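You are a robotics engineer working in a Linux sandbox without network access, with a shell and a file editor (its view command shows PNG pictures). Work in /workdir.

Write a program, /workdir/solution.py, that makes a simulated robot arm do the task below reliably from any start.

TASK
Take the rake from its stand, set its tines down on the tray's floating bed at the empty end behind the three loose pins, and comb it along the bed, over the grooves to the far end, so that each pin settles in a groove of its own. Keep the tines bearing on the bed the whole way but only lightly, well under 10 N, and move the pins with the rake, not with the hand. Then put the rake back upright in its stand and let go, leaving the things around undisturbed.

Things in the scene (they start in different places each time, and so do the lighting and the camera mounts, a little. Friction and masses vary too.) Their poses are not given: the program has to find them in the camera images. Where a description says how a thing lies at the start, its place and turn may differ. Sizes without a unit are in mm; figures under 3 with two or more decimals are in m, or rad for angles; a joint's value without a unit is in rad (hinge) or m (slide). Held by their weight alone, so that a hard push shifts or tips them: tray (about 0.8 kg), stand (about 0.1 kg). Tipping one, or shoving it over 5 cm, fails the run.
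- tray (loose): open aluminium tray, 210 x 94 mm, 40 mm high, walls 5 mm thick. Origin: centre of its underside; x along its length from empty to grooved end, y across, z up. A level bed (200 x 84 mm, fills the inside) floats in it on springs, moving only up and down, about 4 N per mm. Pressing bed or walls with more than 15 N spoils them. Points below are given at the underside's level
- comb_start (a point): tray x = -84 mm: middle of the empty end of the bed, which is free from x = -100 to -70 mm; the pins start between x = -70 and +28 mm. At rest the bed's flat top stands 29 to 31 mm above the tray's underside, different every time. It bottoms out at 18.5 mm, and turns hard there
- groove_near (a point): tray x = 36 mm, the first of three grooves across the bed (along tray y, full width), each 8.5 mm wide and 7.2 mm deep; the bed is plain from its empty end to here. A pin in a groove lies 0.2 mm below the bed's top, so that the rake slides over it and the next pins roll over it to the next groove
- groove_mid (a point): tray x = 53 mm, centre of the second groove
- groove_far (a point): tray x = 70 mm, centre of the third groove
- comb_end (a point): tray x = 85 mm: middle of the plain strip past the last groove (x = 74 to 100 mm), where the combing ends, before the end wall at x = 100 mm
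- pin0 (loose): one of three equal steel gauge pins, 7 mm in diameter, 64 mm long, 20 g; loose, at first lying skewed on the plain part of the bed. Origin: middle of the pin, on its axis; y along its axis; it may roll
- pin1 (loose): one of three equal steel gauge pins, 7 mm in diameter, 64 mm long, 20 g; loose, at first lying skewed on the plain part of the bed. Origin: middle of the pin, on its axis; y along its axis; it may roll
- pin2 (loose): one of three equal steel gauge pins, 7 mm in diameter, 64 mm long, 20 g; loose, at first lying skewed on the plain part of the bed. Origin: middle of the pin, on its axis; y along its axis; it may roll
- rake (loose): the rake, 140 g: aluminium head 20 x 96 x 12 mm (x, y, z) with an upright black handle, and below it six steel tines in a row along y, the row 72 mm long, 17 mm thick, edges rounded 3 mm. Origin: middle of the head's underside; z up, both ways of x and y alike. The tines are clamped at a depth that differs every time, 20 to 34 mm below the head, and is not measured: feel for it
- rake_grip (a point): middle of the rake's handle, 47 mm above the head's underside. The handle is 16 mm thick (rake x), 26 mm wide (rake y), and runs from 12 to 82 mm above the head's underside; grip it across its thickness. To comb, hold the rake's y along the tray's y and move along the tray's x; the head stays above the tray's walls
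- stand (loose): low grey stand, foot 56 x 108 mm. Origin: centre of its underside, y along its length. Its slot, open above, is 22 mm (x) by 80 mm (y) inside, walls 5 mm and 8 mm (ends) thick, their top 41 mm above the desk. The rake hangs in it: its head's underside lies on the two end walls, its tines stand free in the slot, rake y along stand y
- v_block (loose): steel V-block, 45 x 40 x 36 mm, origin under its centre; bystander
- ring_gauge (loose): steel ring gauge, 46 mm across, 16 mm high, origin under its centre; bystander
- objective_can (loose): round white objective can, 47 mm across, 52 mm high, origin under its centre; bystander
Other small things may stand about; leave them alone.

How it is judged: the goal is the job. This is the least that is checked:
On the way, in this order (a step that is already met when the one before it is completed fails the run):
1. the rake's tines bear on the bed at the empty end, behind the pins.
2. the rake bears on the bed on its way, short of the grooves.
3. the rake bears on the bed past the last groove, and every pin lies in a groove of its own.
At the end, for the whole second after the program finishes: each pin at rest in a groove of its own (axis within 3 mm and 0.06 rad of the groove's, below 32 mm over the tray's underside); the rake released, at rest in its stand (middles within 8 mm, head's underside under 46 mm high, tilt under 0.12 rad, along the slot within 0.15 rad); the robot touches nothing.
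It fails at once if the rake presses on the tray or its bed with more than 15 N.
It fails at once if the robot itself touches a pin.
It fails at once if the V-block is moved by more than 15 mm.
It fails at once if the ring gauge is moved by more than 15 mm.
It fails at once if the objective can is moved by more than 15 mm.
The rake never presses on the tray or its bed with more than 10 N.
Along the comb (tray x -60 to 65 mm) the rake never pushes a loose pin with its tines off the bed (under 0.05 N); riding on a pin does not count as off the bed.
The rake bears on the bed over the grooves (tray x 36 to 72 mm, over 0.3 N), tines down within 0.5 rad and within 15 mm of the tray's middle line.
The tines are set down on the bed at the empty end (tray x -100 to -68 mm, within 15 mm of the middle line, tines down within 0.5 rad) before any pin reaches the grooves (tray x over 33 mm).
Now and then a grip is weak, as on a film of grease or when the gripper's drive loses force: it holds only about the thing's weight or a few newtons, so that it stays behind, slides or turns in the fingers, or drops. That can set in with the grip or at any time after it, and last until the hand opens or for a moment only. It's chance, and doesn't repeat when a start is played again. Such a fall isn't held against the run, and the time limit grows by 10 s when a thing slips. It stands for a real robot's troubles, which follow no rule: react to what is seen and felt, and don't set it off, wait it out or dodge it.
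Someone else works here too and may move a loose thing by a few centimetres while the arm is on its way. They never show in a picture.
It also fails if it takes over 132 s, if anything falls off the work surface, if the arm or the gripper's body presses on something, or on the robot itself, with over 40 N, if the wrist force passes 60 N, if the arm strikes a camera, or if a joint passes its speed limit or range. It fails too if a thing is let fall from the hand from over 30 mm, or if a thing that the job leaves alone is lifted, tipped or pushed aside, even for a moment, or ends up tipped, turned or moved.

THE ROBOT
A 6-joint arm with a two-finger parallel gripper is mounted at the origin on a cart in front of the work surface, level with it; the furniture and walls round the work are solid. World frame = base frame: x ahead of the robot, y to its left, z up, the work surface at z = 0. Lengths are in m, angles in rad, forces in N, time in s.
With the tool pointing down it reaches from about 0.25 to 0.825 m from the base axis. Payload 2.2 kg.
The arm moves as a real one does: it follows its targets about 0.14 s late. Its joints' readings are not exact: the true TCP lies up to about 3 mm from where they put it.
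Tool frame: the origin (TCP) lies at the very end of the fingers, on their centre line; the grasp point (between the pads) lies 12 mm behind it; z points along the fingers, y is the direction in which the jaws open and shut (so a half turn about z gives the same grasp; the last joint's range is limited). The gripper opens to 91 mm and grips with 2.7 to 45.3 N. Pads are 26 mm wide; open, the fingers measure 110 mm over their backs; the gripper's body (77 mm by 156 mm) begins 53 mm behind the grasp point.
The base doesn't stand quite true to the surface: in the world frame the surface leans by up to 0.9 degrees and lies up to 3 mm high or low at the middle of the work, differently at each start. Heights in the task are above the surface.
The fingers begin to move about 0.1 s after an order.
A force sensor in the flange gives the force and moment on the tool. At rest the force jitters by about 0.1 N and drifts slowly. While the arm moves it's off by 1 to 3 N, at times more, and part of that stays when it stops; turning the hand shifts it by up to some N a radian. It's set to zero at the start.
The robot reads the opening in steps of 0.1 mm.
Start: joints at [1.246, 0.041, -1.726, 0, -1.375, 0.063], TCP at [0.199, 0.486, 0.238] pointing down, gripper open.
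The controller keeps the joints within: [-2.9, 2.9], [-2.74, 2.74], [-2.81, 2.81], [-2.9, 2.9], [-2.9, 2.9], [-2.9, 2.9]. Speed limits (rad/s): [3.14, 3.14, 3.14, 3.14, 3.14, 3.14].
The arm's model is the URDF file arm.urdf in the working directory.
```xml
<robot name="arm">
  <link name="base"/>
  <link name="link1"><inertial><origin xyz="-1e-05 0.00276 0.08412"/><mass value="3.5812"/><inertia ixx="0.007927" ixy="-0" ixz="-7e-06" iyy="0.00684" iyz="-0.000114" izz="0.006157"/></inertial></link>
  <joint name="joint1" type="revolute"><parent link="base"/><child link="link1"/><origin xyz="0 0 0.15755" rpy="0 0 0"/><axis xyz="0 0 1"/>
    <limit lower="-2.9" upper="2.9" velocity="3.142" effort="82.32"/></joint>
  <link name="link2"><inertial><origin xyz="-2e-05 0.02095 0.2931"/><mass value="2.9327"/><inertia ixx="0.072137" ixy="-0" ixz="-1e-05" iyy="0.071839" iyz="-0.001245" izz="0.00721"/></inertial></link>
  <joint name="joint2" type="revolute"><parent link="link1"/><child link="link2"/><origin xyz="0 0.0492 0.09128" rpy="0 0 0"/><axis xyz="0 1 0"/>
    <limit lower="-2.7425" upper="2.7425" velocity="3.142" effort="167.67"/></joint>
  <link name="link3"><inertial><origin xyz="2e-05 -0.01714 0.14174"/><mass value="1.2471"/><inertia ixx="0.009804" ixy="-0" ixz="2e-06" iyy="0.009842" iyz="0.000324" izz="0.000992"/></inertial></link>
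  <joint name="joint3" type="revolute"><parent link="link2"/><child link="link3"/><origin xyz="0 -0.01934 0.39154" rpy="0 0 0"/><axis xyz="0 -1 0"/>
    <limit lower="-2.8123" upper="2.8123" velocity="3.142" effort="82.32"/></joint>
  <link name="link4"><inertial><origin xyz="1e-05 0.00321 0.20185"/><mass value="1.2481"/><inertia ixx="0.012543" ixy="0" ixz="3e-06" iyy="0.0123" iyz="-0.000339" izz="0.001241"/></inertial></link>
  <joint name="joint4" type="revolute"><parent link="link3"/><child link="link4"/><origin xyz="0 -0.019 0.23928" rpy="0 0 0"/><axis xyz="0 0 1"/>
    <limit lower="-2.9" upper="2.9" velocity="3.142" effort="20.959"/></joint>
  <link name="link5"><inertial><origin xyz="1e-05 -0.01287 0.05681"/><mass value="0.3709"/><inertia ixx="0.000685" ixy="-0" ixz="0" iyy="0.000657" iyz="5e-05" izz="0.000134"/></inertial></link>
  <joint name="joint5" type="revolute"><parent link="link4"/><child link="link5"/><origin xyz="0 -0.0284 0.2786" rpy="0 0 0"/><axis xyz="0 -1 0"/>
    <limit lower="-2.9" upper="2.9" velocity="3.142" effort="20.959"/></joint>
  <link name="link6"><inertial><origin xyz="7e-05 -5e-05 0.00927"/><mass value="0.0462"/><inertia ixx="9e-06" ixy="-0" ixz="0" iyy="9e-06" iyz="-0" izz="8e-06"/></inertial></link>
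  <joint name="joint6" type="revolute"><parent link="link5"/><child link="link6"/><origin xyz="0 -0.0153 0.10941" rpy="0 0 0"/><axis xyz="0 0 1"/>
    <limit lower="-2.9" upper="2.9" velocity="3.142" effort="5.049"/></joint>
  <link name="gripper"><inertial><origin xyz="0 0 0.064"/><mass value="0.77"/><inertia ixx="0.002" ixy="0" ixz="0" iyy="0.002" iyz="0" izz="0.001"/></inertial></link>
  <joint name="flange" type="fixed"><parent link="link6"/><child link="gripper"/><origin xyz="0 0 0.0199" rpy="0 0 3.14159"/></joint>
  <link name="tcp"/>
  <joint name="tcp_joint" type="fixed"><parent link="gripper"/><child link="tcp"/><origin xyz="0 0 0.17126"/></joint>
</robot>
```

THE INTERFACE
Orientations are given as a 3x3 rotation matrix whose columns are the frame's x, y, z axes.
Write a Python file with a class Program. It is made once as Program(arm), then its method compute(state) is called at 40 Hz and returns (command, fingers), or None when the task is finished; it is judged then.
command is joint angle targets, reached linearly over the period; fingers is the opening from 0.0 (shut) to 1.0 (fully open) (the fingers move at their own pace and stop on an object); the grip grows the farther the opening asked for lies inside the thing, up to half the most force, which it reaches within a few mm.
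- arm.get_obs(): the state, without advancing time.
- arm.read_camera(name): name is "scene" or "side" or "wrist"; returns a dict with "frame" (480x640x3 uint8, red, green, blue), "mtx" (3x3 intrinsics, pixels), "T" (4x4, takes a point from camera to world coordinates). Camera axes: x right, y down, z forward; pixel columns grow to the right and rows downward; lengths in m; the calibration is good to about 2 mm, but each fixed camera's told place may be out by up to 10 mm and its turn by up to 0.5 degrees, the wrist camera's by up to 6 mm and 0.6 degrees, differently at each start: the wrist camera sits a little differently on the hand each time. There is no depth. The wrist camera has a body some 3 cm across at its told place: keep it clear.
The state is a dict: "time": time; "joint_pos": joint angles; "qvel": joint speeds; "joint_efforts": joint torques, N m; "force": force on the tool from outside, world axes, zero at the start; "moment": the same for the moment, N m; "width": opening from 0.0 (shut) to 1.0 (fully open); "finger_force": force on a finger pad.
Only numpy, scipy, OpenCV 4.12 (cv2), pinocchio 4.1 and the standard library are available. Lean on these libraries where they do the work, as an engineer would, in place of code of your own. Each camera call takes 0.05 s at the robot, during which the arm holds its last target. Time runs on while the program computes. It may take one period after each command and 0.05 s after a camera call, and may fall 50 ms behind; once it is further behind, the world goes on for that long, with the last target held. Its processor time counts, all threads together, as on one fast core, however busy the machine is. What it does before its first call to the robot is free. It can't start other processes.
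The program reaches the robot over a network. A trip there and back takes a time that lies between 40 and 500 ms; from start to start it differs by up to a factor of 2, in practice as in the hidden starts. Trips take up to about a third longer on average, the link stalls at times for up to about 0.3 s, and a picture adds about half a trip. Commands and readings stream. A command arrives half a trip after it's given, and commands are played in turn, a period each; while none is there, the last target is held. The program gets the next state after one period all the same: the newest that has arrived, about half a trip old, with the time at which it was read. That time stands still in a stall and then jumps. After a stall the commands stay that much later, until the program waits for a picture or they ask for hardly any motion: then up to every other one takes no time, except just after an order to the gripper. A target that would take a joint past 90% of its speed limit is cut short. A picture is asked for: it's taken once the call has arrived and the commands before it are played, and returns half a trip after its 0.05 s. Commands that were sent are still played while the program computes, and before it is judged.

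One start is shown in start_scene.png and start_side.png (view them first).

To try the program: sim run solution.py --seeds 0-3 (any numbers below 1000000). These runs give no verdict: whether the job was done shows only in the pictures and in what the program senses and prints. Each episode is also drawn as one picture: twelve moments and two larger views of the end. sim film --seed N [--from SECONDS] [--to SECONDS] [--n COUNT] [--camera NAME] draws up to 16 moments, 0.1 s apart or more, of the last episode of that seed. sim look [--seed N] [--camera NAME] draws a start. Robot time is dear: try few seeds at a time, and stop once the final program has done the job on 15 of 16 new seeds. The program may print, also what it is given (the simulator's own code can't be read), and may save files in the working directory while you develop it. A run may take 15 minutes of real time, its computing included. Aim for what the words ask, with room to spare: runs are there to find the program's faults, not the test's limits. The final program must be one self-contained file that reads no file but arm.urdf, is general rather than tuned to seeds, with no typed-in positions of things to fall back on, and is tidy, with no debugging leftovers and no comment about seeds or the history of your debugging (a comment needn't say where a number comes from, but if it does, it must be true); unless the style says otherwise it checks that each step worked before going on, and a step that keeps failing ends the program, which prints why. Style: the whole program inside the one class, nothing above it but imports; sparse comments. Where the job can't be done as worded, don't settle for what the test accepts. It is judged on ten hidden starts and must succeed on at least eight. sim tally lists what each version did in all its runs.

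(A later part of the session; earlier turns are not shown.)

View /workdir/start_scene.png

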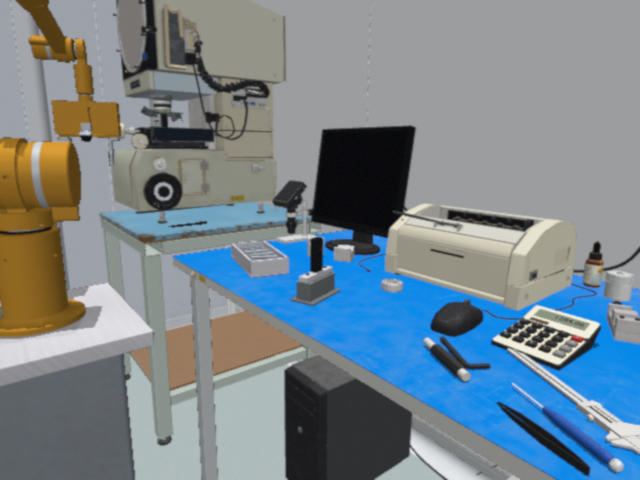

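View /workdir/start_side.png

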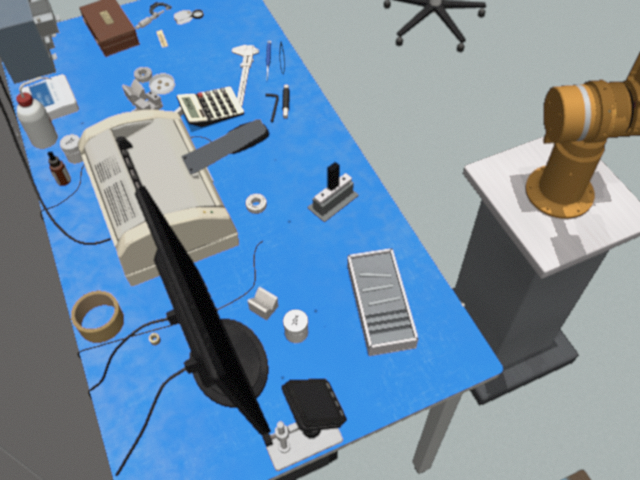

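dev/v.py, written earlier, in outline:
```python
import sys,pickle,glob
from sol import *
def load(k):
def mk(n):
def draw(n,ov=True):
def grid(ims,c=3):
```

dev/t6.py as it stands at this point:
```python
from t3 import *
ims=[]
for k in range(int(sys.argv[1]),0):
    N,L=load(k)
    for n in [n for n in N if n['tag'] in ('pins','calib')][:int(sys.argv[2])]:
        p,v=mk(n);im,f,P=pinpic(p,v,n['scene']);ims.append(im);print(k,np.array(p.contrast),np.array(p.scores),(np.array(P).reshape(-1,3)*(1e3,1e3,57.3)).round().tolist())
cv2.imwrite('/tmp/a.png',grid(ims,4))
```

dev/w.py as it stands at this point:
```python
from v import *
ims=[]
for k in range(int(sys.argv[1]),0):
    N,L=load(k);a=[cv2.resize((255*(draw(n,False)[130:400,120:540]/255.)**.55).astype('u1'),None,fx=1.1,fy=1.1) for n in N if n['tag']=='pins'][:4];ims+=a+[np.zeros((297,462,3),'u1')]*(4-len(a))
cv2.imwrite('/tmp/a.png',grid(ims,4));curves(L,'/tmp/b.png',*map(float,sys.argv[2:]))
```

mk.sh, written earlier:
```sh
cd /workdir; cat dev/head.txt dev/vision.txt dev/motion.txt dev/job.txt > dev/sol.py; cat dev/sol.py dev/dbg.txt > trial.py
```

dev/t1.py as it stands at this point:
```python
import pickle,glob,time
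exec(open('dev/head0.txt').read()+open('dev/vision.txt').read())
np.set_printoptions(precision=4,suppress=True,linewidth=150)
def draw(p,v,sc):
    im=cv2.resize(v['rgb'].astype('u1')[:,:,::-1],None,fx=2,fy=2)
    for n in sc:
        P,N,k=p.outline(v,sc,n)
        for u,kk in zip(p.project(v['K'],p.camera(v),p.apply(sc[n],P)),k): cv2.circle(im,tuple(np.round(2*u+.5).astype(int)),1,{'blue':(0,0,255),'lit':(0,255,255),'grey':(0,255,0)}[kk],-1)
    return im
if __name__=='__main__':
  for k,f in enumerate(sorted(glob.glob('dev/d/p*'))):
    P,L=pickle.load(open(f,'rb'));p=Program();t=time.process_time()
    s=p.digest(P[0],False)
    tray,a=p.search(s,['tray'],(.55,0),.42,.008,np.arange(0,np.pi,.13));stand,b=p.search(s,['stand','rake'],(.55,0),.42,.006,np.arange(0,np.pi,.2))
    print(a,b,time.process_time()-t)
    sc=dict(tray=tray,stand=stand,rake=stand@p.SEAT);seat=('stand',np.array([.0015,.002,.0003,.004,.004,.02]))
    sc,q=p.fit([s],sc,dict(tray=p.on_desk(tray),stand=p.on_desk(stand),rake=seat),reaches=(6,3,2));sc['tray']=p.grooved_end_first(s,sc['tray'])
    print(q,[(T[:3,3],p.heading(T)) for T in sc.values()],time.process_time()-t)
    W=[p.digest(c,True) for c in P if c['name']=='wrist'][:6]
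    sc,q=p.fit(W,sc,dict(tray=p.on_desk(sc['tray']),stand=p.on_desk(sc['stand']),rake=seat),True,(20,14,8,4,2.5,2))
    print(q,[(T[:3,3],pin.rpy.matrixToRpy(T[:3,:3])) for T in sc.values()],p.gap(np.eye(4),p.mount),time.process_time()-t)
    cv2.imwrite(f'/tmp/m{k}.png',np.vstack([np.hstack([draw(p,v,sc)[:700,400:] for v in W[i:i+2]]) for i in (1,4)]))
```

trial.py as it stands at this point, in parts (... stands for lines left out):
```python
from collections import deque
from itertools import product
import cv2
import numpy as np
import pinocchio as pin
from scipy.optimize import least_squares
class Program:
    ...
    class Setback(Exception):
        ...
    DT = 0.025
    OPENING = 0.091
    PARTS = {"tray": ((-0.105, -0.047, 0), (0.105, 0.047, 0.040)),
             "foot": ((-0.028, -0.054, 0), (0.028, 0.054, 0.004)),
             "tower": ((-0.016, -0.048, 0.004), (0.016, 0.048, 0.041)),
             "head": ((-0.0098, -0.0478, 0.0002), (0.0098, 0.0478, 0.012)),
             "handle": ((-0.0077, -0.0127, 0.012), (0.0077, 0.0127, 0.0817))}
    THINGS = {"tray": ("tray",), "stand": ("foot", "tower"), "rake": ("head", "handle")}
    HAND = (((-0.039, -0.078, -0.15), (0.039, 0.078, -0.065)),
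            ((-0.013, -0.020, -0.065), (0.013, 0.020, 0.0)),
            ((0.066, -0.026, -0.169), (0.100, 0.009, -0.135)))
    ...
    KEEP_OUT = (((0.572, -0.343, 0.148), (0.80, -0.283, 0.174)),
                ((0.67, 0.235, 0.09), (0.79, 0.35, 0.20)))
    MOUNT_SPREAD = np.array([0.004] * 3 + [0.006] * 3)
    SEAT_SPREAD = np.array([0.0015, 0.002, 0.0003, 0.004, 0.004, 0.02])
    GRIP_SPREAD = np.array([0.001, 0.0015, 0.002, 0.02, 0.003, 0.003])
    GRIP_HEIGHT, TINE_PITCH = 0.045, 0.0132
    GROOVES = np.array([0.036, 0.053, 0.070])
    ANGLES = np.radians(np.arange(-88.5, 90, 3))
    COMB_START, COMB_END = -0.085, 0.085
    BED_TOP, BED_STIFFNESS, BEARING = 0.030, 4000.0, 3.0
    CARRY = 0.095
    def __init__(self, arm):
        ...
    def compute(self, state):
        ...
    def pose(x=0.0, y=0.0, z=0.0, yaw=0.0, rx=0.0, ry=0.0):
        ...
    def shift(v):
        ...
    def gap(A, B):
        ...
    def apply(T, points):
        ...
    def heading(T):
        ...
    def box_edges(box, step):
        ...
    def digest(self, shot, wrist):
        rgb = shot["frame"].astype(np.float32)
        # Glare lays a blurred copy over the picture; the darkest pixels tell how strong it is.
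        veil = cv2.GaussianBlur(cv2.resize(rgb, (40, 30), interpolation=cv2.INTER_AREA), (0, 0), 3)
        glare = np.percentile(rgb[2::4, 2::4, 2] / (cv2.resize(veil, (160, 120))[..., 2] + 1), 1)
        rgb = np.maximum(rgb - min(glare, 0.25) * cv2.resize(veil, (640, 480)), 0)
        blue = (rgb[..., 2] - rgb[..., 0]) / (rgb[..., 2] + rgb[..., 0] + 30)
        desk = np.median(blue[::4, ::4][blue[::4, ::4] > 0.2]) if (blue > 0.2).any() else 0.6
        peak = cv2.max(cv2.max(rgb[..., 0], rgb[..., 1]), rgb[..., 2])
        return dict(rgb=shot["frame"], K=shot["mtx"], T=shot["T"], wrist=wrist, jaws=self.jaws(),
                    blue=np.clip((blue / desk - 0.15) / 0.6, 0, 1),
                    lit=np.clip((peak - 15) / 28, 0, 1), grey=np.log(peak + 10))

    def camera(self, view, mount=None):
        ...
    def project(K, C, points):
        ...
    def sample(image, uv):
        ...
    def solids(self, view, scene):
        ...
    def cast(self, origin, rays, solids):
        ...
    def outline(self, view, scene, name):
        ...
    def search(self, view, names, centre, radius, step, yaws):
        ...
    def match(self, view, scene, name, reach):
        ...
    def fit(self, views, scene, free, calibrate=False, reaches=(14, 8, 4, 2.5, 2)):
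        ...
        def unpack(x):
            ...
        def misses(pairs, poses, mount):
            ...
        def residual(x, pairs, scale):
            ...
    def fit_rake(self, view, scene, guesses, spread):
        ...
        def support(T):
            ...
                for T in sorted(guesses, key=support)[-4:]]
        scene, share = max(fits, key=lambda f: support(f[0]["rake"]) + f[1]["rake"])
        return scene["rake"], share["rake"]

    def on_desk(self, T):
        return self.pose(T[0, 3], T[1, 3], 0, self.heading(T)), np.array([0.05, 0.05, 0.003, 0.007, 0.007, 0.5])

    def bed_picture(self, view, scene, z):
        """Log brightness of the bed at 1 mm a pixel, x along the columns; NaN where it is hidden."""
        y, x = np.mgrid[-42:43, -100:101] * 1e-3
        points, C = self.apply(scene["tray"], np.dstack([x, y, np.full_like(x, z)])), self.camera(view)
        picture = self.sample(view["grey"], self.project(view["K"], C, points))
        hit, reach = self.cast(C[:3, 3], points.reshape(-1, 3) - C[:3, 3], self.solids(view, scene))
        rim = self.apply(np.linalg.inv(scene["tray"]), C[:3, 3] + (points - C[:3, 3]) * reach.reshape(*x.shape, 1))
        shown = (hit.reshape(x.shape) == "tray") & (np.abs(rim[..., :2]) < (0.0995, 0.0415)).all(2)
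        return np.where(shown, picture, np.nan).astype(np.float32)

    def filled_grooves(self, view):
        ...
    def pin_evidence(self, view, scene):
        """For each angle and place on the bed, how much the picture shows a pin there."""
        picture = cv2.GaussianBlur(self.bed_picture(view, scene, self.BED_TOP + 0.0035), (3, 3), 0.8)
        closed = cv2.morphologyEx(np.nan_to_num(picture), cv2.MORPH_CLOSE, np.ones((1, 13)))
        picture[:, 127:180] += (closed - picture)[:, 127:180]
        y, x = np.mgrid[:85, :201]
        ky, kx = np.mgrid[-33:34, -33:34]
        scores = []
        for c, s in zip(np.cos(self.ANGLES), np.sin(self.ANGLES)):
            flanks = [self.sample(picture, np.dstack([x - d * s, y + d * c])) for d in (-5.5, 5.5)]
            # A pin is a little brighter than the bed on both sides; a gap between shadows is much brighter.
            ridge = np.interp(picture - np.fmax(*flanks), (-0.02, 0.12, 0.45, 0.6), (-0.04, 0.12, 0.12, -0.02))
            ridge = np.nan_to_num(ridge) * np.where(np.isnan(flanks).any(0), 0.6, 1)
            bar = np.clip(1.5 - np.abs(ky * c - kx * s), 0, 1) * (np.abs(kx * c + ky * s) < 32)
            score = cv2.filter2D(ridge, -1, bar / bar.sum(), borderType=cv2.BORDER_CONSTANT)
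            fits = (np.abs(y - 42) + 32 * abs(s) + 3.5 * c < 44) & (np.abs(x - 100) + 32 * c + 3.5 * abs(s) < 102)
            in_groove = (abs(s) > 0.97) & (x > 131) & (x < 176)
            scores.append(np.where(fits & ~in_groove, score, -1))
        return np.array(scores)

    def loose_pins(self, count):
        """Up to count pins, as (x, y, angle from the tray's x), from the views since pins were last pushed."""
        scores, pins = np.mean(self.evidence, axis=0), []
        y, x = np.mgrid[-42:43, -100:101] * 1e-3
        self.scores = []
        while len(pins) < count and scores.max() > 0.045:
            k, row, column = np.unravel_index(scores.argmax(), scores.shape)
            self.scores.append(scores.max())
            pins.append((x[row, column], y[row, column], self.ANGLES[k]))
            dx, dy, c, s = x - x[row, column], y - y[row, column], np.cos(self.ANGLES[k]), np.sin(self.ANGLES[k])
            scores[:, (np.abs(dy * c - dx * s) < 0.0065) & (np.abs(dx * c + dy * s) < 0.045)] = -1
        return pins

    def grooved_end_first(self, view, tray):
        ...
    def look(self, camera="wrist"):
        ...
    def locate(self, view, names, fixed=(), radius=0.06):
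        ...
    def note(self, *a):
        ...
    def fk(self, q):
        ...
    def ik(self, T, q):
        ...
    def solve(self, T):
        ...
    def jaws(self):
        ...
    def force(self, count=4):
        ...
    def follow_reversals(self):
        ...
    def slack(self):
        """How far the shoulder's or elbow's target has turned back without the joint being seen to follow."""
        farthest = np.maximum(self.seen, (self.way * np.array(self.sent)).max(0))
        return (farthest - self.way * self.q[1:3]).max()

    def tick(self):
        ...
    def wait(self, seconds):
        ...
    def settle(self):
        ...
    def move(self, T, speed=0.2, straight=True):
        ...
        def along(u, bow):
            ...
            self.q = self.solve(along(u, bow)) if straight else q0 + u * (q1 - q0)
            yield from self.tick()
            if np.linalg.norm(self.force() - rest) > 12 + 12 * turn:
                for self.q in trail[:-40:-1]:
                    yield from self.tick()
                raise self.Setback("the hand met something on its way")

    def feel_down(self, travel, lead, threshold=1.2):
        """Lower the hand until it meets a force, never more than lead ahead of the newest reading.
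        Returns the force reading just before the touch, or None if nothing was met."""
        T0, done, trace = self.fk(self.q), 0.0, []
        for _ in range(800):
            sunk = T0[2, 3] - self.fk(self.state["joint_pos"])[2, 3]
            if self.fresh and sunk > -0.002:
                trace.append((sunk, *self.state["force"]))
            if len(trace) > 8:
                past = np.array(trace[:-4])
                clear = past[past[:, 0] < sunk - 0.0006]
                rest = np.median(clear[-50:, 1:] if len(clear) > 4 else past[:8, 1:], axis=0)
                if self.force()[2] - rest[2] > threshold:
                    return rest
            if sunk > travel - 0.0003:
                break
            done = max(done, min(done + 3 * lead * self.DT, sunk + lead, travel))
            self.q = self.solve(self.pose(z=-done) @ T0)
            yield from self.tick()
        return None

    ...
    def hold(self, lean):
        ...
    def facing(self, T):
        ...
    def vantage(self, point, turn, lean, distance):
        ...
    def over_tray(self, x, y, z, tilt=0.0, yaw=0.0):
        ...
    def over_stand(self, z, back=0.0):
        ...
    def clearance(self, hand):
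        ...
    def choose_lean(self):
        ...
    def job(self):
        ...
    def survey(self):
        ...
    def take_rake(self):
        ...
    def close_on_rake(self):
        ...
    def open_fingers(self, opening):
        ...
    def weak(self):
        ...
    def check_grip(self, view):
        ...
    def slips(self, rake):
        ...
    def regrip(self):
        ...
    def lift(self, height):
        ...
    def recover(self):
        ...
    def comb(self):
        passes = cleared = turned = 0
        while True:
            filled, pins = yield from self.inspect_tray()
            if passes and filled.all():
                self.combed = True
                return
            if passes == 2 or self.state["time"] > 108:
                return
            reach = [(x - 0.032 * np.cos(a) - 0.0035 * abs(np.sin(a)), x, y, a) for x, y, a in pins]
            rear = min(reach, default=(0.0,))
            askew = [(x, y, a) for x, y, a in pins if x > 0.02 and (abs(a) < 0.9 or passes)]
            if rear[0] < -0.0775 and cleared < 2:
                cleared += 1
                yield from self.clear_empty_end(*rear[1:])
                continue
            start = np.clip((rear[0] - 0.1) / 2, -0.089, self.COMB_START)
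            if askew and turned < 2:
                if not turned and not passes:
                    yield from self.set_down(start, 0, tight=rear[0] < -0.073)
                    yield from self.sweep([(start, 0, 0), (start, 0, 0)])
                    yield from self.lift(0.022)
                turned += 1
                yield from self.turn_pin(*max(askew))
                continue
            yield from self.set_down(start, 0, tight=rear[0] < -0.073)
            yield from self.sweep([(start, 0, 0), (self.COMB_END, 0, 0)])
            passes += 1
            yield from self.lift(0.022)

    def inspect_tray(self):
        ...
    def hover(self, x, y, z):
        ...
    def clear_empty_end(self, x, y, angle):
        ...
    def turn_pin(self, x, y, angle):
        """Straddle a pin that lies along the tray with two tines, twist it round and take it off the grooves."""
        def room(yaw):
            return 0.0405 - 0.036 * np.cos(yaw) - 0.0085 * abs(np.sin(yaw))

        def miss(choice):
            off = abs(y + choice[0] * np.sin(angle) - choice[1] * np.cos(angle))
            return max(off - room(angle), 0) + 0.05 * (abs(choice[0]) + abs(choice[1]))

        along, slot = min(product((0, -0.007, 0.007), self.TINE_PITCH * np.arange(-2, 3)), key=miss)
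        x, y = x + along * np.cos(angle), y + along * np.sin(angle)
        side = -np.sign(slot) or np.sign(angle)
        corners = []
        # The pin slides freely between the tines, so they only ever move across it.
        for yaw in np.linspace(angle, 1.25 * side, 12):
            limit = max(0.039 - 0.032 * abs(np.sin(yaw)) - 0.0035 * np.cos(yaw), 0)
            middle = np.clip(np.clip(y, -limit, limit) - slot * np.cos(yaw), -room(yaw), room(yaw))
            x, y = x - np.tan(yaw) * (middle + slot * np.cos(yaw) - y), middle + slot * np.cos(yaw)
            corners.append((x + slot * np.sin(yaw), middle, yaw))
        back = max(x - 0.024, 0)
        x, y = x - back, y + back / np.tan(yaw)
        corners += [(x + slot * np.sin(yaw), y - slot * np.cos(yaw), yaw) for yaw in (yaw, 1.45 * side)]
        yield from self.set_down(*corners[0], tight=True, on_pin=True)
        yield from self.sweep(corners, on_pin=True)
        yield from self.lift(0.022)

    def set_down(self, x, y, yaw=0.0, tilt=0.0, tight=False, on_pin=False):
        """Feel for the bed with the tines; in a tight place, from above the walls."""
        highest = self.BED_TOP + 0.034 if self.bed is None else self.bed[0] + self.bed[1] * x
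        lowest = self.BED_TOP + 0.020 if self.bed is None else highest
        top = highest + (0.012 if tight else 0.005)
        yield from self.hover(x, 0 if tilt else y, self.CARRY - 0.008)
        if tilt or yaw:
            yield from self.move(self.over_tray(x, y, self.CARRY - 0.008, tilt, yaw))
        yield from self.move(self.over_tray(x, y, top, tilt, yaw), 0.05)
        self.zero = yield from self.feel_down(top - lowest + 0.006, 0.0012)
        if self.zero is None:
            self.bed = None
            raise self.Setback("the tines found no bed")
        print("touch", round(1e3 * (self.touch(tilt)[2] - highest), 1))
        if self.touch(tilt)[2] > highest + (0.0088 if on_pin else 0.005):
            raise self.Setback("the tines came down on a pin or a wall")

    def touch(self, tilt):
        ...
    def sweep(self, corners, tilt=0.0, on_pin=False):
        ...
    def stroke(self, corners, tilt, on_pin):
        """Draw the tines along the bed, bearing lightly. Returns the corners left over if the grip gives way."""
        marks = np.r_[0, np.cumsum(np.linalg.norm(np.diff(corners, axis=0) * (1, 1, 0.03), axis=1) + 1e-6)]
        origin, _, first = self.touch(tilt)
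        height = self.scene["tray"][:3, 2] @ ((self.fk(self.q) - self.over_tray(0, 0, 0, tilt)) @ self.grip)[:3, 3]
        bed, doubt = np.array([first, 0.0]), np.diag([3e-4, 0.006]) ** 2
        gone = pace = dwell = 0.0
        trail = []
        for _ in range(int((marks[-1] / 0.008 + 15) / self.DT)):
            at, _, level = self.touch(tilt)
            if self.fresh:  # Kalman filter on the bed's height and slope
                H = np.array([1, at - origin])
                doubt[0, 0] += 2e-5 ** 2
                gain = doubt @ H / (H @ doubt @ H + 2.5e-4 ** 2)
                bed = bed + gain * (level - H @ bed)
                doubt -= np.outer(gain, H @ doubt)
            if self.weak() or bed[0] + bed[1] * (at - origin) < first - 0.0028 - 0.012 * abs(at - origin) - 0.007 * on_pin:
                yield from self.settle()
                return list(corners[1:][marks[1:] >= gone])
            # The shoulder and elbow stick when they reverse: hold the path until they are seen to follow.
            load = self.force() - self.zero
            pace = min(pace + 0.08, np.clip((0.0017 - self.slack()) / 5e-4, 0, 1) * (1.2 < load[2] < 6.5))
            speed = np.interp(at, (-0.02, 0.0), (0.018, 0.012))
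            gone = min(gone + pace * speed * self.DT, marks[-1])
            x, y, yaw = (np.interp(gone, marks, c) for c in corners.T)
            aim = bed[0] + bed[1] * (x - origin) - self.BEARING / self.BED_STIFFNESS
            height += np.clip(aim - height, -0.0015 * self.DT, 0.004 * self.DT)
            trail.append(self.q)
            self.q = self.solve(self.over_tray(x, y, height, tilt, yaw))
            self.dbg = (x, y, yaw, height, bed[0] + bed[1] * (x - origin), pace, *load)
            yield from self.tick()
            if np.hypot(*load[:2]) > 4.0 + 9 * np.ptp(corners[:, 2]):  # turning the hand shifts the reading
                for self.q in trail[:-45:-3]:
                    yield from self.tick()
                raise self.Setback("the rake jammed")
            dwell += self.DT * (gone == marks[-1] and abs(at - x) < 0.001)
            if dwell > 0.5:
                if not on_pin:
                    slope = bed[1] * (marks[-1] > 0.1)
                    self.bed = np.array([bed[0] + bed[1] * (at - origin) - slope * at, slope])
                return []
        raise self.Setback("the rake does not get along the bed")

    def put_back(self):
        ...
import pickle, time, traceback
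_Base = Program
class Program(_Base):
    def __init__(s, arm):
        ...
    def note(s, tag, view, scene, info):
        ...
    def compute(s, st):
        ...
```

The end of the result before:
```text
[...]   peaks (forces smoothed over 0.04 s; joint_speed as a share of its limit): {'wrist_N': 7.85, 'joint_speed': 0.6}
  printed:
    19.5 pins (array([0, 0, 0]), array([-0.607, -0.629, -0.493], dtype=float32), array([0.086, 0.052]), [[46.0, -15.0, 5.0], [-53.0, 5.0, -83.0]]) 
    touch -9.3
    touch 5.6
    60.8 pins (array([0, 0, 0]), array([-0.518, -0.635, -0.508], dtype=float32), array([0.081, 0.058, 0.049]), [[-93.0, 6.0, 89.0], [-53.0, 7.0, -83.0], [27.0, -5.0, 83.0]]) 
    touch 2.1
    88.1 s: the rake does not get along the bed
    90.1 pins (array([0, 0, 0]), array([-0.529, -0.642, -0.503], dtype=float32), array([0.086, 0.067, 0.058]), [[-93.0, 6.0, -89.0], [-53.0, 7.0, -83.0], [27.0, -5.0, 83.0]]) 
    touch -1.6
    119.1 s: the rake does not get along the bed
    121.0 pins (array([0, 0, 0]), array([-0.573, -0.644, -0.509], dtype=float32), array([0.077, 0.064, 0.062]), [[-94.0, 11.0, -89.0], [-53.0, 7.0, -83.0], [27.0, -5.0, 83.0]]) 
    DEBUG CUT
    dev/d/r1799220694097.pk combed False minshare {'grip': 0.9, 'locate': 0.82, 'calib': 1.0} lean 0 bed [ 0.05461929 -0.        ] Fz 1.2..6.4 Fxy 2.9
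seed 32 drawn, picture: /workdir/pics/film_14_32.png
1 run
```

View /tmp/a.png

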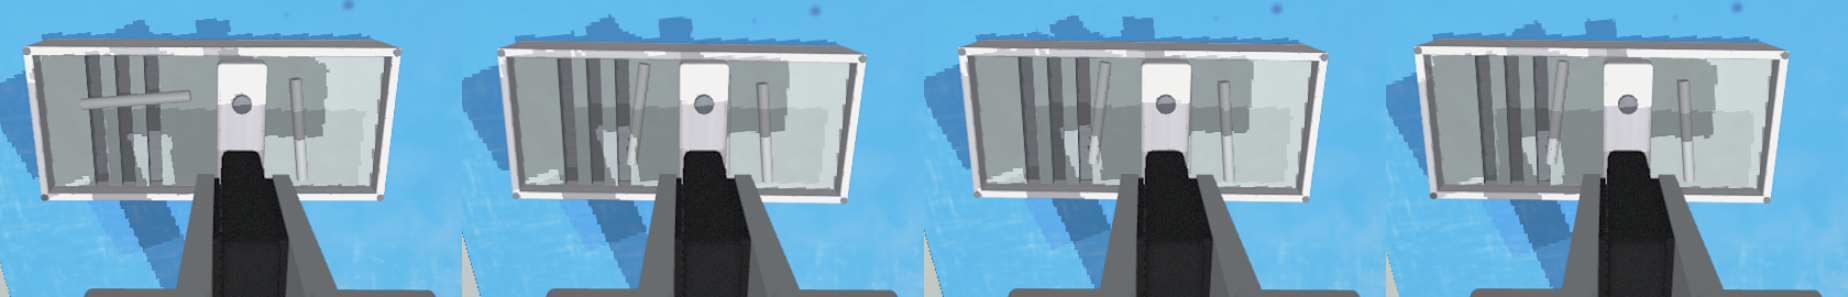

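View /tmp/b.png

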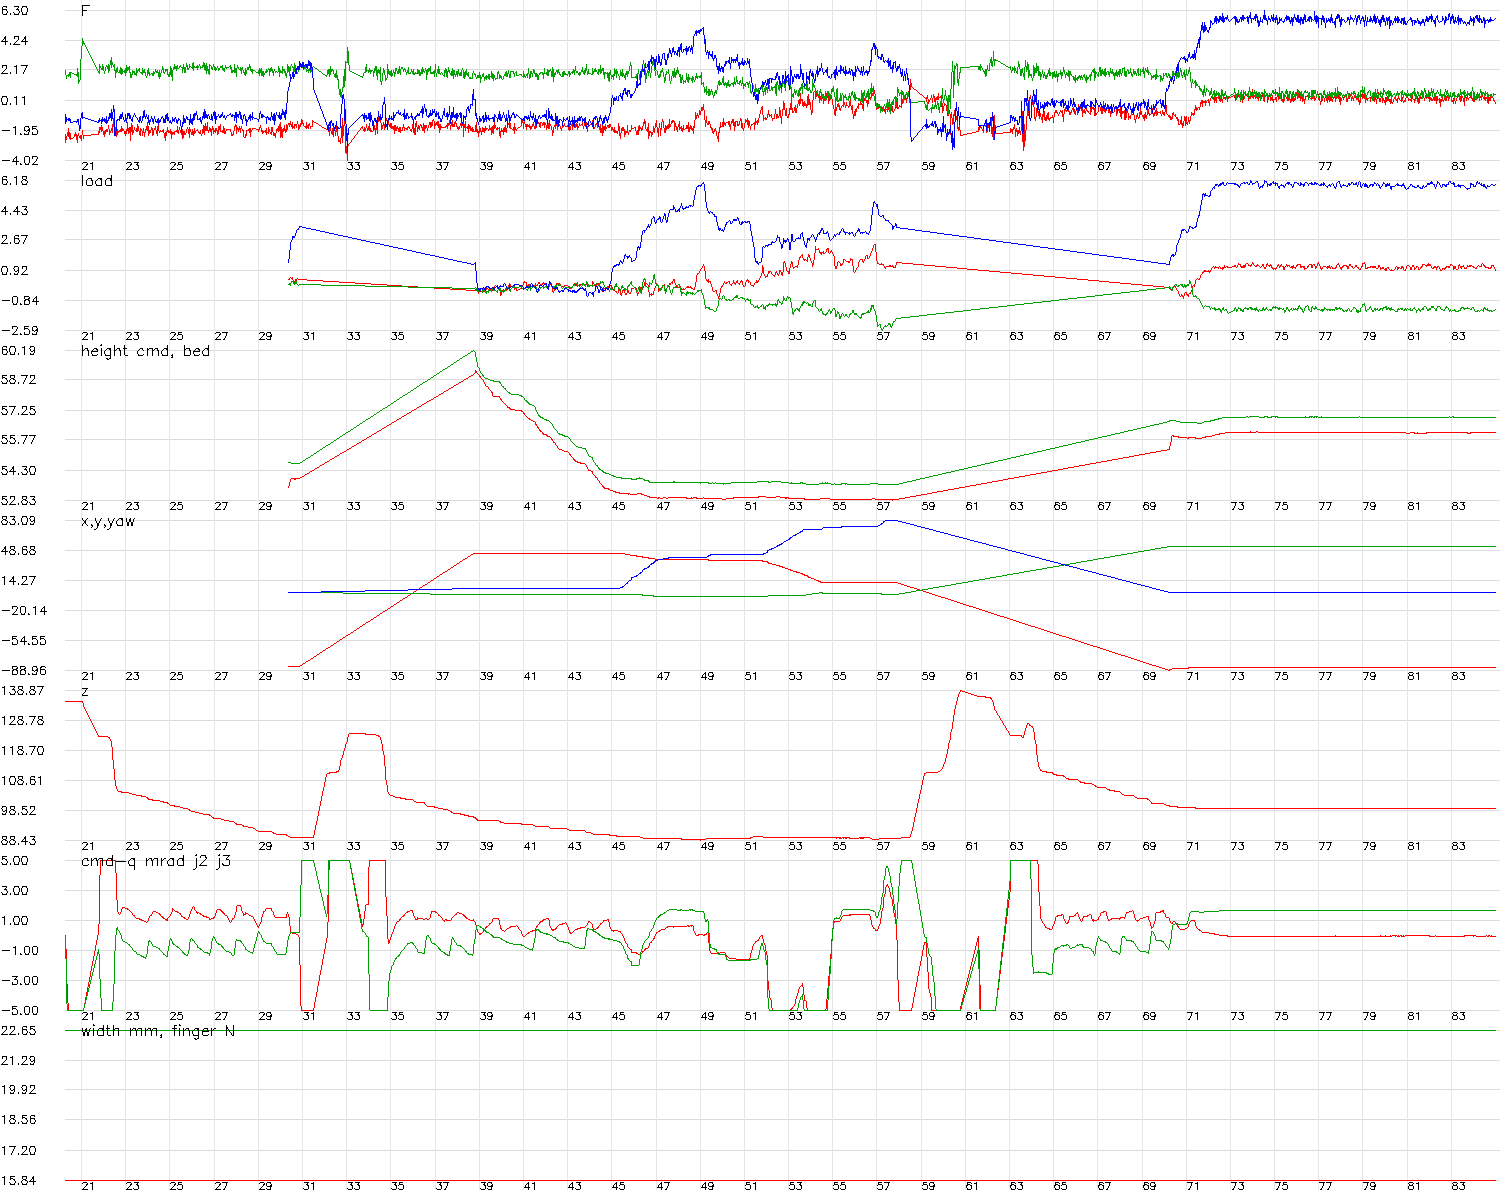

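```bash
cd /workdir; python - <<'E'
import sys;sys.path.insert(0,'dev')
from v import *
N,L=load(-1);p=Program(None)
for l in L[::12]:
    if 69<l['time']<76 or 45<l['time']<52:
        g=pin.computeGeneralizedGravity(p.model,p.data,l['joint_pos']);print('%.1f'%l['time'],(l['cmd']-l['joint_pos'])[1:3]*1e3,(l['joint_efforts']-g)[1:3],g[1:3])
# chroma of pins against the bed
for k in range(-9,0):
    N,L=load(k);n=[n for n in N if n['tag']=='calib'][0];p,v=mk(n);sc=n['scene'];p.evidence=[p.pin_evidence(v,sc)];P=p.loose_pins(3);o=[]
    rgb=np.log(n['frame'].astype('f4')+1)
    for x,y,a in P:
        t=np.linspace(-.025,.025,40)
        def col(d):
            X=p.apply(sc['tray'],np.c_[x+t*np.cos(a)-d*np.sin(a),y+t*np.sin(a)+d*np.cos(a),0*t+.0345]);c=p.sample(rgb,p.project(v['K'],p.camera(v),X)[None])[0];return np.median(c-c[:,1:2],0)[[0,2]]
        o.append(col(0)-(col(.008)+col(-.008))/2)
    print(k,np.round(o,3).tolist())
E
```

```text
45.1 [ 0.2716 -0.3701] [ 8.3989 -4.9113] [-19.0385  11.8194]
45.4 [ 0.122  -0.5716] [ 8.5081 -5.3931] [-19.0406  11.8191]
45.7 [-0.6914 -1.4406] [ 8.6456 -5.9781] [-19.043   11.8187]
45.9 [-1.139  -2.0016] [ 8.4206 -6.6961] [-19.0439  11.8196]
46.3 [-1.2641 -1.2401] [ 5.8397 -7.4251] [-19.0375  11.8141]
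46.6 [-0.8848 -0.2195] [ 4.1781 -7.8521] [-19.0315  11.8086]
46.9 [-0.2083  0.6802] [ 3.8595 -7.8354] [-19.0308  11.8078]
47.2 [0.2731 1.2924] [ 4.5857 -7.5524] [-19.0307  11.8078]
47.5 [0.5223 1.6023] [ 6.4453 -6.5594] [-19.0306  11.8076]
47.8 [0.5298 1.6817] [ 7.5885 -5.0918] [-19.0301  11.8074]
48.1 [0.5711 1.6676] [ 9.3278 -2.5824] [-19.0297  11.8071]
48.4 [0.6001 1.6625] [10.9016 -0.2015] [-19.0296  11.807 ]
48.7 [0.5389 1.6395] [11.2247  1.8917] [-19.0307  11.8068]
49.0 [0.0076 1.579 ] [11.1088  4.1492] [-19.0388  11.8032]
49.3 [0.0948 0.9644] [11.0347  5.0735] [-19.0424  11.8057]
49.6 [-1.2157 -0.9043] [10.9036  5.6443] [-19.0438  11.8069]
49.9 [-1.2035 -1.3069] [9.128  4.9335] [-19.047   11.8098]
50.2 [-1.337  -1.4983] [5.3608 2.7895] [-19.0467  11.8097]
50.5 [-1.5743 -1.6944] [1.5623 0.6624] [-19.0468  11.8097]
50.8 [-1.6207 -1.6988] [-2.4089 -1.4496] [-19.0467  11.8096]
51.1 [-1.6145 -1.7025] [-7.6306 -4.1544] [-19.0467  11.8096]
51.4 [-0.6405 -1.639 ] [-8.2827 -6.4425] [-19.0329  11.8163]
51.6 [-0.3509 -1.5958] [-8.6934 -8.0964] [-19.0281  11.8188]
69.0 [ 1.1328 -1.0976] [ 7.8075 -6.5682] [-21.3051  11.2435]
69.3 [ 1.2461 -1.1665] [ 9.4498 -7.6266] [-21.3065  11.2449]
69.6 [ 1.0805 -0.1334] [ 7.652  -5.6642] [-21.3136  11.2248]
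69.9 [ 1.5826 -0.4189] [ 9.3111 -5.3935] [-21.3149  11.2261]
70.2 [ 1.1879 -0.9429] [ 8.6042 -6.0254] [-21.3334  11.2191]
70.5 [0.8507 0.7356] [ 9.1076 -6.84  ] [-21.3383  11.2184]
70.8 [0.3803 0.7276] [ 9.2811 -7.0288] [-21.3467  11.2152]
71.1 [0.5766 0.9541] [10.3922 -5.844 ] [-21.3468  11.2153]
71.4 [0.8    1.5711] [10.072  -4.7425] [-21.3497  11.2143]
71.7 [0.2208 1.5163] [10.6863 -2.5985] [-21.3582  11.2102]
72.0 [0.1383 1.5429] [11.2854 -0.4387] [-21.3584  11.2103]
72.3 [0.059 1.573] [11.7885  1.5119] [-21.3582  11.2103]
72.6 [-0.0246  1.6172] [12.1613  3.7415] [-21.3581  11.2104]
72.9 [-0.0731  1.6416] [11.8452  3.826 ] [-21.3581  11.2104]
73.2 [-0.0812  1.6435] [11.7202  3.8529] [-21.3581  11.2104]
73.5 [-0.0766  1.6382] [11.6755  3.8832] [-21.3581  11.2104]
73.8 [-0.0962  1.6541] [11.6554  3.8749] [-21.3581  11.2104]
74.1 [-0.0988  1.6557] [11.6308  3.8841] [-21.3581  11.2104]
74.4 [-0.0866  1.6461] [11.5866  3.8993] [-21.3581  11.2104]
74.7 [-0.0941  1.6478] [11.5763  3.8906] [-21.3582  11.2104]
75.0 [-0.0965  1.6563] [11.6144  3.8942] [-21.3581  11.2104]
75.3 [-0.0795  1.6415] [11.6277  3.8733] [-21.3581  11.2104]
75.6 [-0.0853  1.6434] [11.6252  3.89  ] [-21.3581  11.2104]
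75.9 [-0.0847  1.6485] [11.6709  3.8621] [-21.3581  11.2104]
Traceback (most recent call last):
  File "<stdin>", line 9, in <module>
  File "/workdir/dev/v.py", line 6, in load
    return pickle.load(open(sorted(glob.glob('dev/d/r*'))[k] if isinstance(k,int) else glob.glob(f'dev/d/r*{k}.pk')[0],'rb'))
                            ~~~~~~~~~~~~~~~~~~~~~~~~~~~~~^^^
IndexError: list index out of range
```

```bash
cd /workdir; cat > dev/t7.py <<'E'
from v import *
for k in range(len(glob.glob('dev/d/r*'))):
  N,L=load(k)
  for n in [n for n in N if n['tag'] in('calib','pins')][:3]:
    p,v=mk(n);sc=n['scene'];p.evidence=[p.pin_evidence(v,sc)];P=p.loose_pins(4);o=[]
    rgb=np.log(n['frame'].astype('f4')+1)
    for x,y,a in P:
        t=np.linspace(-.025,.025,40)
        def col(d):
            X=p.apply(sc['tray'],np.c_[x+t*np.cos(a)-d*np.sin(a),y+t*np.sin(a)+d*np.cos(a),0*t+.0345]);c=p.sample(rgb,p.project(v['K'],p.camera(v),X)[None])[0];return np.median(c-c[:,1:2],0)[[0,2]]
        o.append((round(x*1e3),*np.round(100*(col(0)-(col(.008)+col(-.008))/2)).astype(int).tolist()))
    print(k,o)
E
python dev/t7.py
```

```text
0 [(10, 4, 0), (-53, 4, 0), (-22, 4, 0)]
1 [(-22, 7, -1), (-52, 7, -1), (44, 7, -1)]
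1 [(-51, 7, -1), (-20, 7, 0), (47, 7, -1)]
1 [(-54, 7, -1), (-24, 7, -1), (36, 6, -1)]
2 [(43, 6, 1), (-20, 5, 1), (-53, 6, 1), (69, -1, 1)]
2 [(44, 6, 1), (-54, 6, 1), (-93, 0, 2)]
2 [(44, 6, 1), (-54, 5, 1)]
3 [(-22, 5, -9), (-73, 5, -8), (11, 4, -8), (-10, 1, -2)]
4 [(-21, 5, -8), (-71, 5, -9), (-8, 1, -1)]
4 [(-71, 5, -8), (13, 0, 0)]
4 [(-53, 4, -8)]
5 [(43, 5, 0), (-20, 5, 1), (-54, 6, 1), (69, 0, 1)]
5 [(44, 6, 1), (-54, 6, 1), (-93, 0, 1), (94, -1, 1)]
5 [(-40, 5, 1), (-55, 6, 1)]
6 [(45, 6, -2), (-21, 7, -1)]
6 [(46, 6, -2), (-53, 7, -1)]
6 [(-55, 3, 0)]
7 [(46, 6, -2), (-21, 8, -1)]
7 [(46, 6, -2), (-93, -4, -2), (-52, 7, -1)]
7 [(-93, -4, -2), (-53, 7, -1), (27, 5, -4)]
```

```bash
cd /workdir; python - <<'E'
s=open('dev/vision.txt').read()
s=s.replace("grey=np.log(peak + 10))","grey=np.log(peak + 10),\n                    red=np.log((rgb[..., 0] + 10) / (rgb[..., 1] + 10)))")
s=s.replace("def bed_picture(self, view, scene, z):","def bed_picture(self, view, scene, z, key=\"grey\"):").replace('self.sample(view["grey"], self.project(view["K"], C, points))','self.sample(view[key], self.project(view["K"], C, points))')
s=s.replace("Log brightness of the bed at 1 mm a pixel","The bed at 1 mm a pixel")
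s=s.replace('''        picture = cv2.GaussianBlur(self.bed_picture(view, scene, self.BED_TOP + 0.0035), (3, 3), 0.8)
''','''        picture, red = (cv2.GaussianBlur(self.bed_picture(view, scene, self.BED_TOP + 0.0035, key), (3, 3), 0.8)
                        for key in ("grey", "red"))
''')
a=s.index("            flanks = [self.sample(picture");b=s.index("            bar = np.clip(1.5")
s=s[:a]+'''            left, right = (self.sample(both, np.dstack([x - d * s, y + d * c])) for d in (-5.5, 5.5))
            rise = both - np.fmax(left, right)
            # A pin is a little brighter and redder than the bed on both sides; a gap between shadows is much brighter.
            ridge = np.interp(rise[..., 0], (-0.02, 0.12, 0.45, 0.6), (-0.015, 0.05, 0.05, 0.0))
            ridge = np.nan_to_num(ridge + 1.3 * np.clip(rise[..., 1] + 0.004, -0.04, 0.06))
'''+s[b:]
s=s.replace("        scores = []\n        for c, s","        both, scores = np.dstack([picture, red]), []\n        for c, s").replace("scores.max() > 0.045","scores.max() > 0.055")
open('dev/vision.txt','w').write(s)
s=open('dev/motion.txt').read()
s=s.replace('''        """How far the shoulder's or elbow's target has turned back without the joint being seen to follow."""
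        farthest = np.maximum(self.seen, (self.way * np.array(self.sent)).max(0))
        return (farthest - self.way * self.q[1:3]).max()
''','''        """How far the shoulder's or elbow's target has turned back without the joint being seen to follow,
        and by how much that leaves the hand too low."""
        behind = np.maximum(self.seen, (self.way * np.array(self.sent)).max(0)) - self.way * self.q[1:3]
        J = pin.computeFrameJacobian(self.model, self.data, self.q, self.tcp, pin.LOCAL_WORLD_ALIGNED)
        return behind.max(), -J[2, 1:3] @ (self.way * np.minimum(behind, 0.002))
''')
s=s.replace("def feel_down(self, travel, lead, threshold=1.2):","def feel_down(self, travel, lead, threshold=1.1):")
open('dev/motion.txt','w').write(s)
s=open('dev/job.txt').read()
s=s.replace('''            load = self.force() - self.zero
''','''            slack, sag = self.slack()
            load = self.force() - self.zero
''').replace("(0.0017 - self.slack())","(0.0017 - slack)").replace("(1.2 < load[2] < 6.5))","(1.0 < load[2] < 6.5))\n            held = held + self.DT if pace < 0.1 and load[2] > 4.0 else 0.0")
s=s.replace("- self.BEARING / self.BED_STIFFNESS\n","- self.BEARING / self.BED_STIFFNESS\n            aim += 0.4 * sag + 0.001 * max(held - 3.0, 0)\n").replace("gone = pace = dwell = 0.0","gone = pace = held = dwell = 0.0")
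s=s.replace("self.zero = yield from self.feel_down(top - lowest + 0.006, 0.0012)","self.zero = yield from self.feel_down(top - lowest + 0.006, *((0.001, 2.0) if on_pin else (0.0012, 1.1)))")
s=s.replace("corners += [(x + slot * np.sin(yaw), y - slot * np.cos(yaw), yaw) for yaw in (yaw, 1.45 * side)]","corners += [(x + slot * np.sin(a), y - slot * np.cos(yaw), a) for a in (yaw, 1.45 * side)]")
s=s.replace("if rear[0] < -0.0775 and cleared < 2:","if rear[0] < -0.0775:\n                if cleared == 2 or rear[1] < -0.085:\n                    return")
s=s.replace("if x > 0.02 and (abs(a) < 0.9 or passes)]","if abs(a) < 0.9 and -0.01 < x < 0.06]")
open('dev/job.txt','w').write(s)
E
sh dev/mk.sh; OMP_NUM_THREADS=1 python dev/t6.py -8 3 | cut -c1-200; sim run trial.py --seeds 3; sim run trial.py --seeds 42;  sim run trial.py --seeds 54; python dev/w.py -3 20 85
```

View /tmp/a.png

```text
-8 [-0.6273 -0.6076 -0.6037] [0.0976 0.0783 0.0779] [[10.0, -4.0, 77.0], [-22.0, 4.0, 71.0], [-52.0, 3.0, -83.0]]
-7 [-0.5906 -0.5989 -0.5815] [0.1268 0.1232 0.093 ] [[-22.0, 2.0, 77.0], [-53.0, 1.0, 74.0], [44.0, 13.0, 20.0]]
-7 [-0.6003 -0.802  -1.1416] [0.1079 0.1043 0.0697] [[-52.0, 0.0, 71.0], [-21.0, 1.0, 77.0], [47.0, 13.0, 20.0]]
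-7 [-1. -1. -1.] [0.109  0.1077 0.0559] [[-53.0, 2.0, 74.0], [-23.0, 0.0, 77.0], [35.0, 10.0, 17.0]]
-6 [-0.5641 -0.5994 -1.0867] [0.1022 0.0967 0.0914] [[-21.0, -2.0, -89.0], [43.0, 11.0, -8.0], [-54.0, -1.0, 77.0]]
-6 [-0.6111 -0.6449 -0.6397] [0.1049 0.0933] [[-54.0, -2.0, 77.0], [44.0, 11.0, -8.0]]
-6 [-0.6152 -0.6429 -0.6449] [0.1038 0.0969] [[-54.0, -2.0, 77.0], [44.0, 11.0, -8.0]]
-5 [-0.1895 -0.5161 -0.5498] [0.0927 0.0876 0.0747] [[-21.0, -2.0, -86.0], [-70.0, 1.0, -65.0], [10.0, 2.0, -89.0]]
-4 [-0.1895 -0.5197 -0.5417] [0.0973 0.0928 0.062 ] [[-21.0, -3.0, -86.0], [-70.0, 1.0, -65.0], [10.0, 2.0, -89.0]]
-4 [-0.5259 -0.2123 -0.5754] [0.0911] [[-70.0, 1.0, -65.0]]
-4 [-0.527  -0.2028 -0.5768] [0.0979] [[-53.0, 7.0, -65.0]]
-3 [-0.5613 -0.5999 -1.0813] [0.1065 0.0957 0.0897] [[-21.0, -3.0, -89.0], [44.0, 11.0, -5.0], [-54.0, -1.0, 77.0]]
-3 [-0.6101 -0.6388 -0.6409] [0.1062 0.0962] [[-54.0, -2.0, 77.0], [45.0, 11.0, -8.0]]
-3 [-0.6127 -0.6388 -0.6352] [0.1015 0.0981] [[-55.0, -3.0, 77.0], [-39.0, -5.0, -89.0]]
-2 [-0.5866 -0.5763 -0.5725] [0.1027 0.0914 0.0834] [[-21.0, 0.0, -89.0], [-53.0, 5.0, -83.0], [45.0, -15.0, 5.0]]
-2 [-0.294  -0.2891 -0.4936] [0.1031 0.0916] [[-52.0, 3.0, -83.0], [45.0, -15.0, 5.0]]
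-2 [-0.6117 -0.6111 -0.5169] [0.08   0.0736] [[-54.0, 0.0, -86.0], [-65.0, 8.0, -86.0]]
-1 [-0.5874 -0.5778 -0.5706] [0.1022 0.0917 0.0829] [[-21.0, 0.0, -89.0], [-53.0, 5.0, -83.0], [45.0, -15.0, 5.0]]
-1 [-0.6072 -0.6287 -0.4926] [0.1078 0.092 ] [[-52.0, 3.0, -83.0], [45.0, -15.0, 5.0]]
-1 [-0.5181 -0.6351 -0.5079] [0.1044 0.0667] [[-52.0, 3.0, -83.0], [26.0, -9.0, 83.0]]
seed 3: ran (95.82 s, 2.41 s of it while the program computed)
  peaks (forces smoothed over 0.04 s; joint_speed as a share of its limit): {'wrist_N': 7.11, 'joint_speed': 0.63}
  printed:
    19.3 pins (array([0, 0, 0]), array([-0.609, -0.645, -0.649], dtype=float32), array([0.1  , 0.09 , 0.073]), [[-54.0, -2.0, 77.0], [43.0, 11.0, -8.0], [-21.0, -4.0, -89.0]]) 
    touch -3.2
    touch 0.7
    54.1 pins (array([0, 0, 0]), array([-0.626, -0.648, -0.651], dtype=float32), array([0.116, 0.105, 0.097]), [[21.0, 0.0, -83.0], [-34.0, -7.0, -89.0], [-54.0, -2.0, 77.0]]) 
    touch -0.2
    79.9 pins (array([1, 1, 1]), array([0.284, 0.225, 0.261], dtype=float32), array([], dtype=float64), []) 
    dev/d/r1799220866086.pk combed True minshare {'grip': 1.0, 'locate': 0.88, 'calib': 1.0} lean 0 bed [ 0.05988439 -0.00404924] Fz 1.2..5.0 Fxy 3.1
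seed 3 drawn, picture: /workdir/pics/film_15_3.png
1 run
seed 42: ran (99.51 s, 2.42 s of it while the program computed)
  peaks (forces smoothed over 0.04 s; joint_speed as a share of its limit): {'wrist_N': 5.23, 'joint_speed': 0.62}
  printed:
    18.4 pins (array([0, 0, 0]), array([-0.677, -0.699, -0.706], dtype=float32), array([0.109, 0.082, 0.071]), [[-54.0, 5.0, -80.0], [47.0, 26.0, -2.0], [-22.0, -2.0, -74.0]]) 
    touch -7.1
    touch -2.2
    58.2 pins (array([0, 0, 0]), array([-0.667, -0.683, -0.694], dtype=float32), array([0.108, 0.101, 0.092]), [[-62.0, 5.0, -80.0], [20.0, -5.0, -83.0], [-48.0, -9.0, -74.0]]) 
    touch -2.0
    83.6 pins (array([1, 1, 1]), array([0.179, 0.152, 0.138], dtype=float32), array([], dtype=float64), []) 
    dev/d/r1799220979975.pk combed True minshare {'grip': 0.94, 'locate': 0.81, 'calib': 1.0} lean 0 bed [ 0.05443927 -0.0023672 ] Fz 1.2..5.0 Fxy 3.1
seed 42 drawn, picture: /workdir/pics/film_16_42.png
1 run
seed 54: ran (88.78 s, 2.38 s of it while the program computed)
  peaks (forces smoothed over 0.04 s; joint_speed as a share of its limit): {'wrist_N': 7.44, 'joint_speed': 0.6}
  printed:
    20.2 pins (array([0, 0, 0]), array([-0.613, -0.629, -0.608], dtype=float32), array([], dtype=float64), []) 
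    touch -5.3
    47.5 pins (array([1, 1, 0]), array([ 0.297,  0.261, -0.446], dtype=float32), array([], dtype=float64), []) 
    touch -0.5
    72.3 pins (array([1, 1, 0]), array([ 0.294,  0.269, -0.584], dtype=float32), array([], dtype=float64), []) 
    stopped: the rake is back, but not every pin lies in a groove
    dev/d/r1799221076196.pk combed False minshare {'grip': 0.94, 'locate': 0.81, 'calib': 1.0} lean 0 bed [ 0.05712788 -0.00299248] Fz 1.1..4.0 Fxy 3.1
seed 54 drawn, picture: /workdir/pics/film_17_54.png
1 run
```

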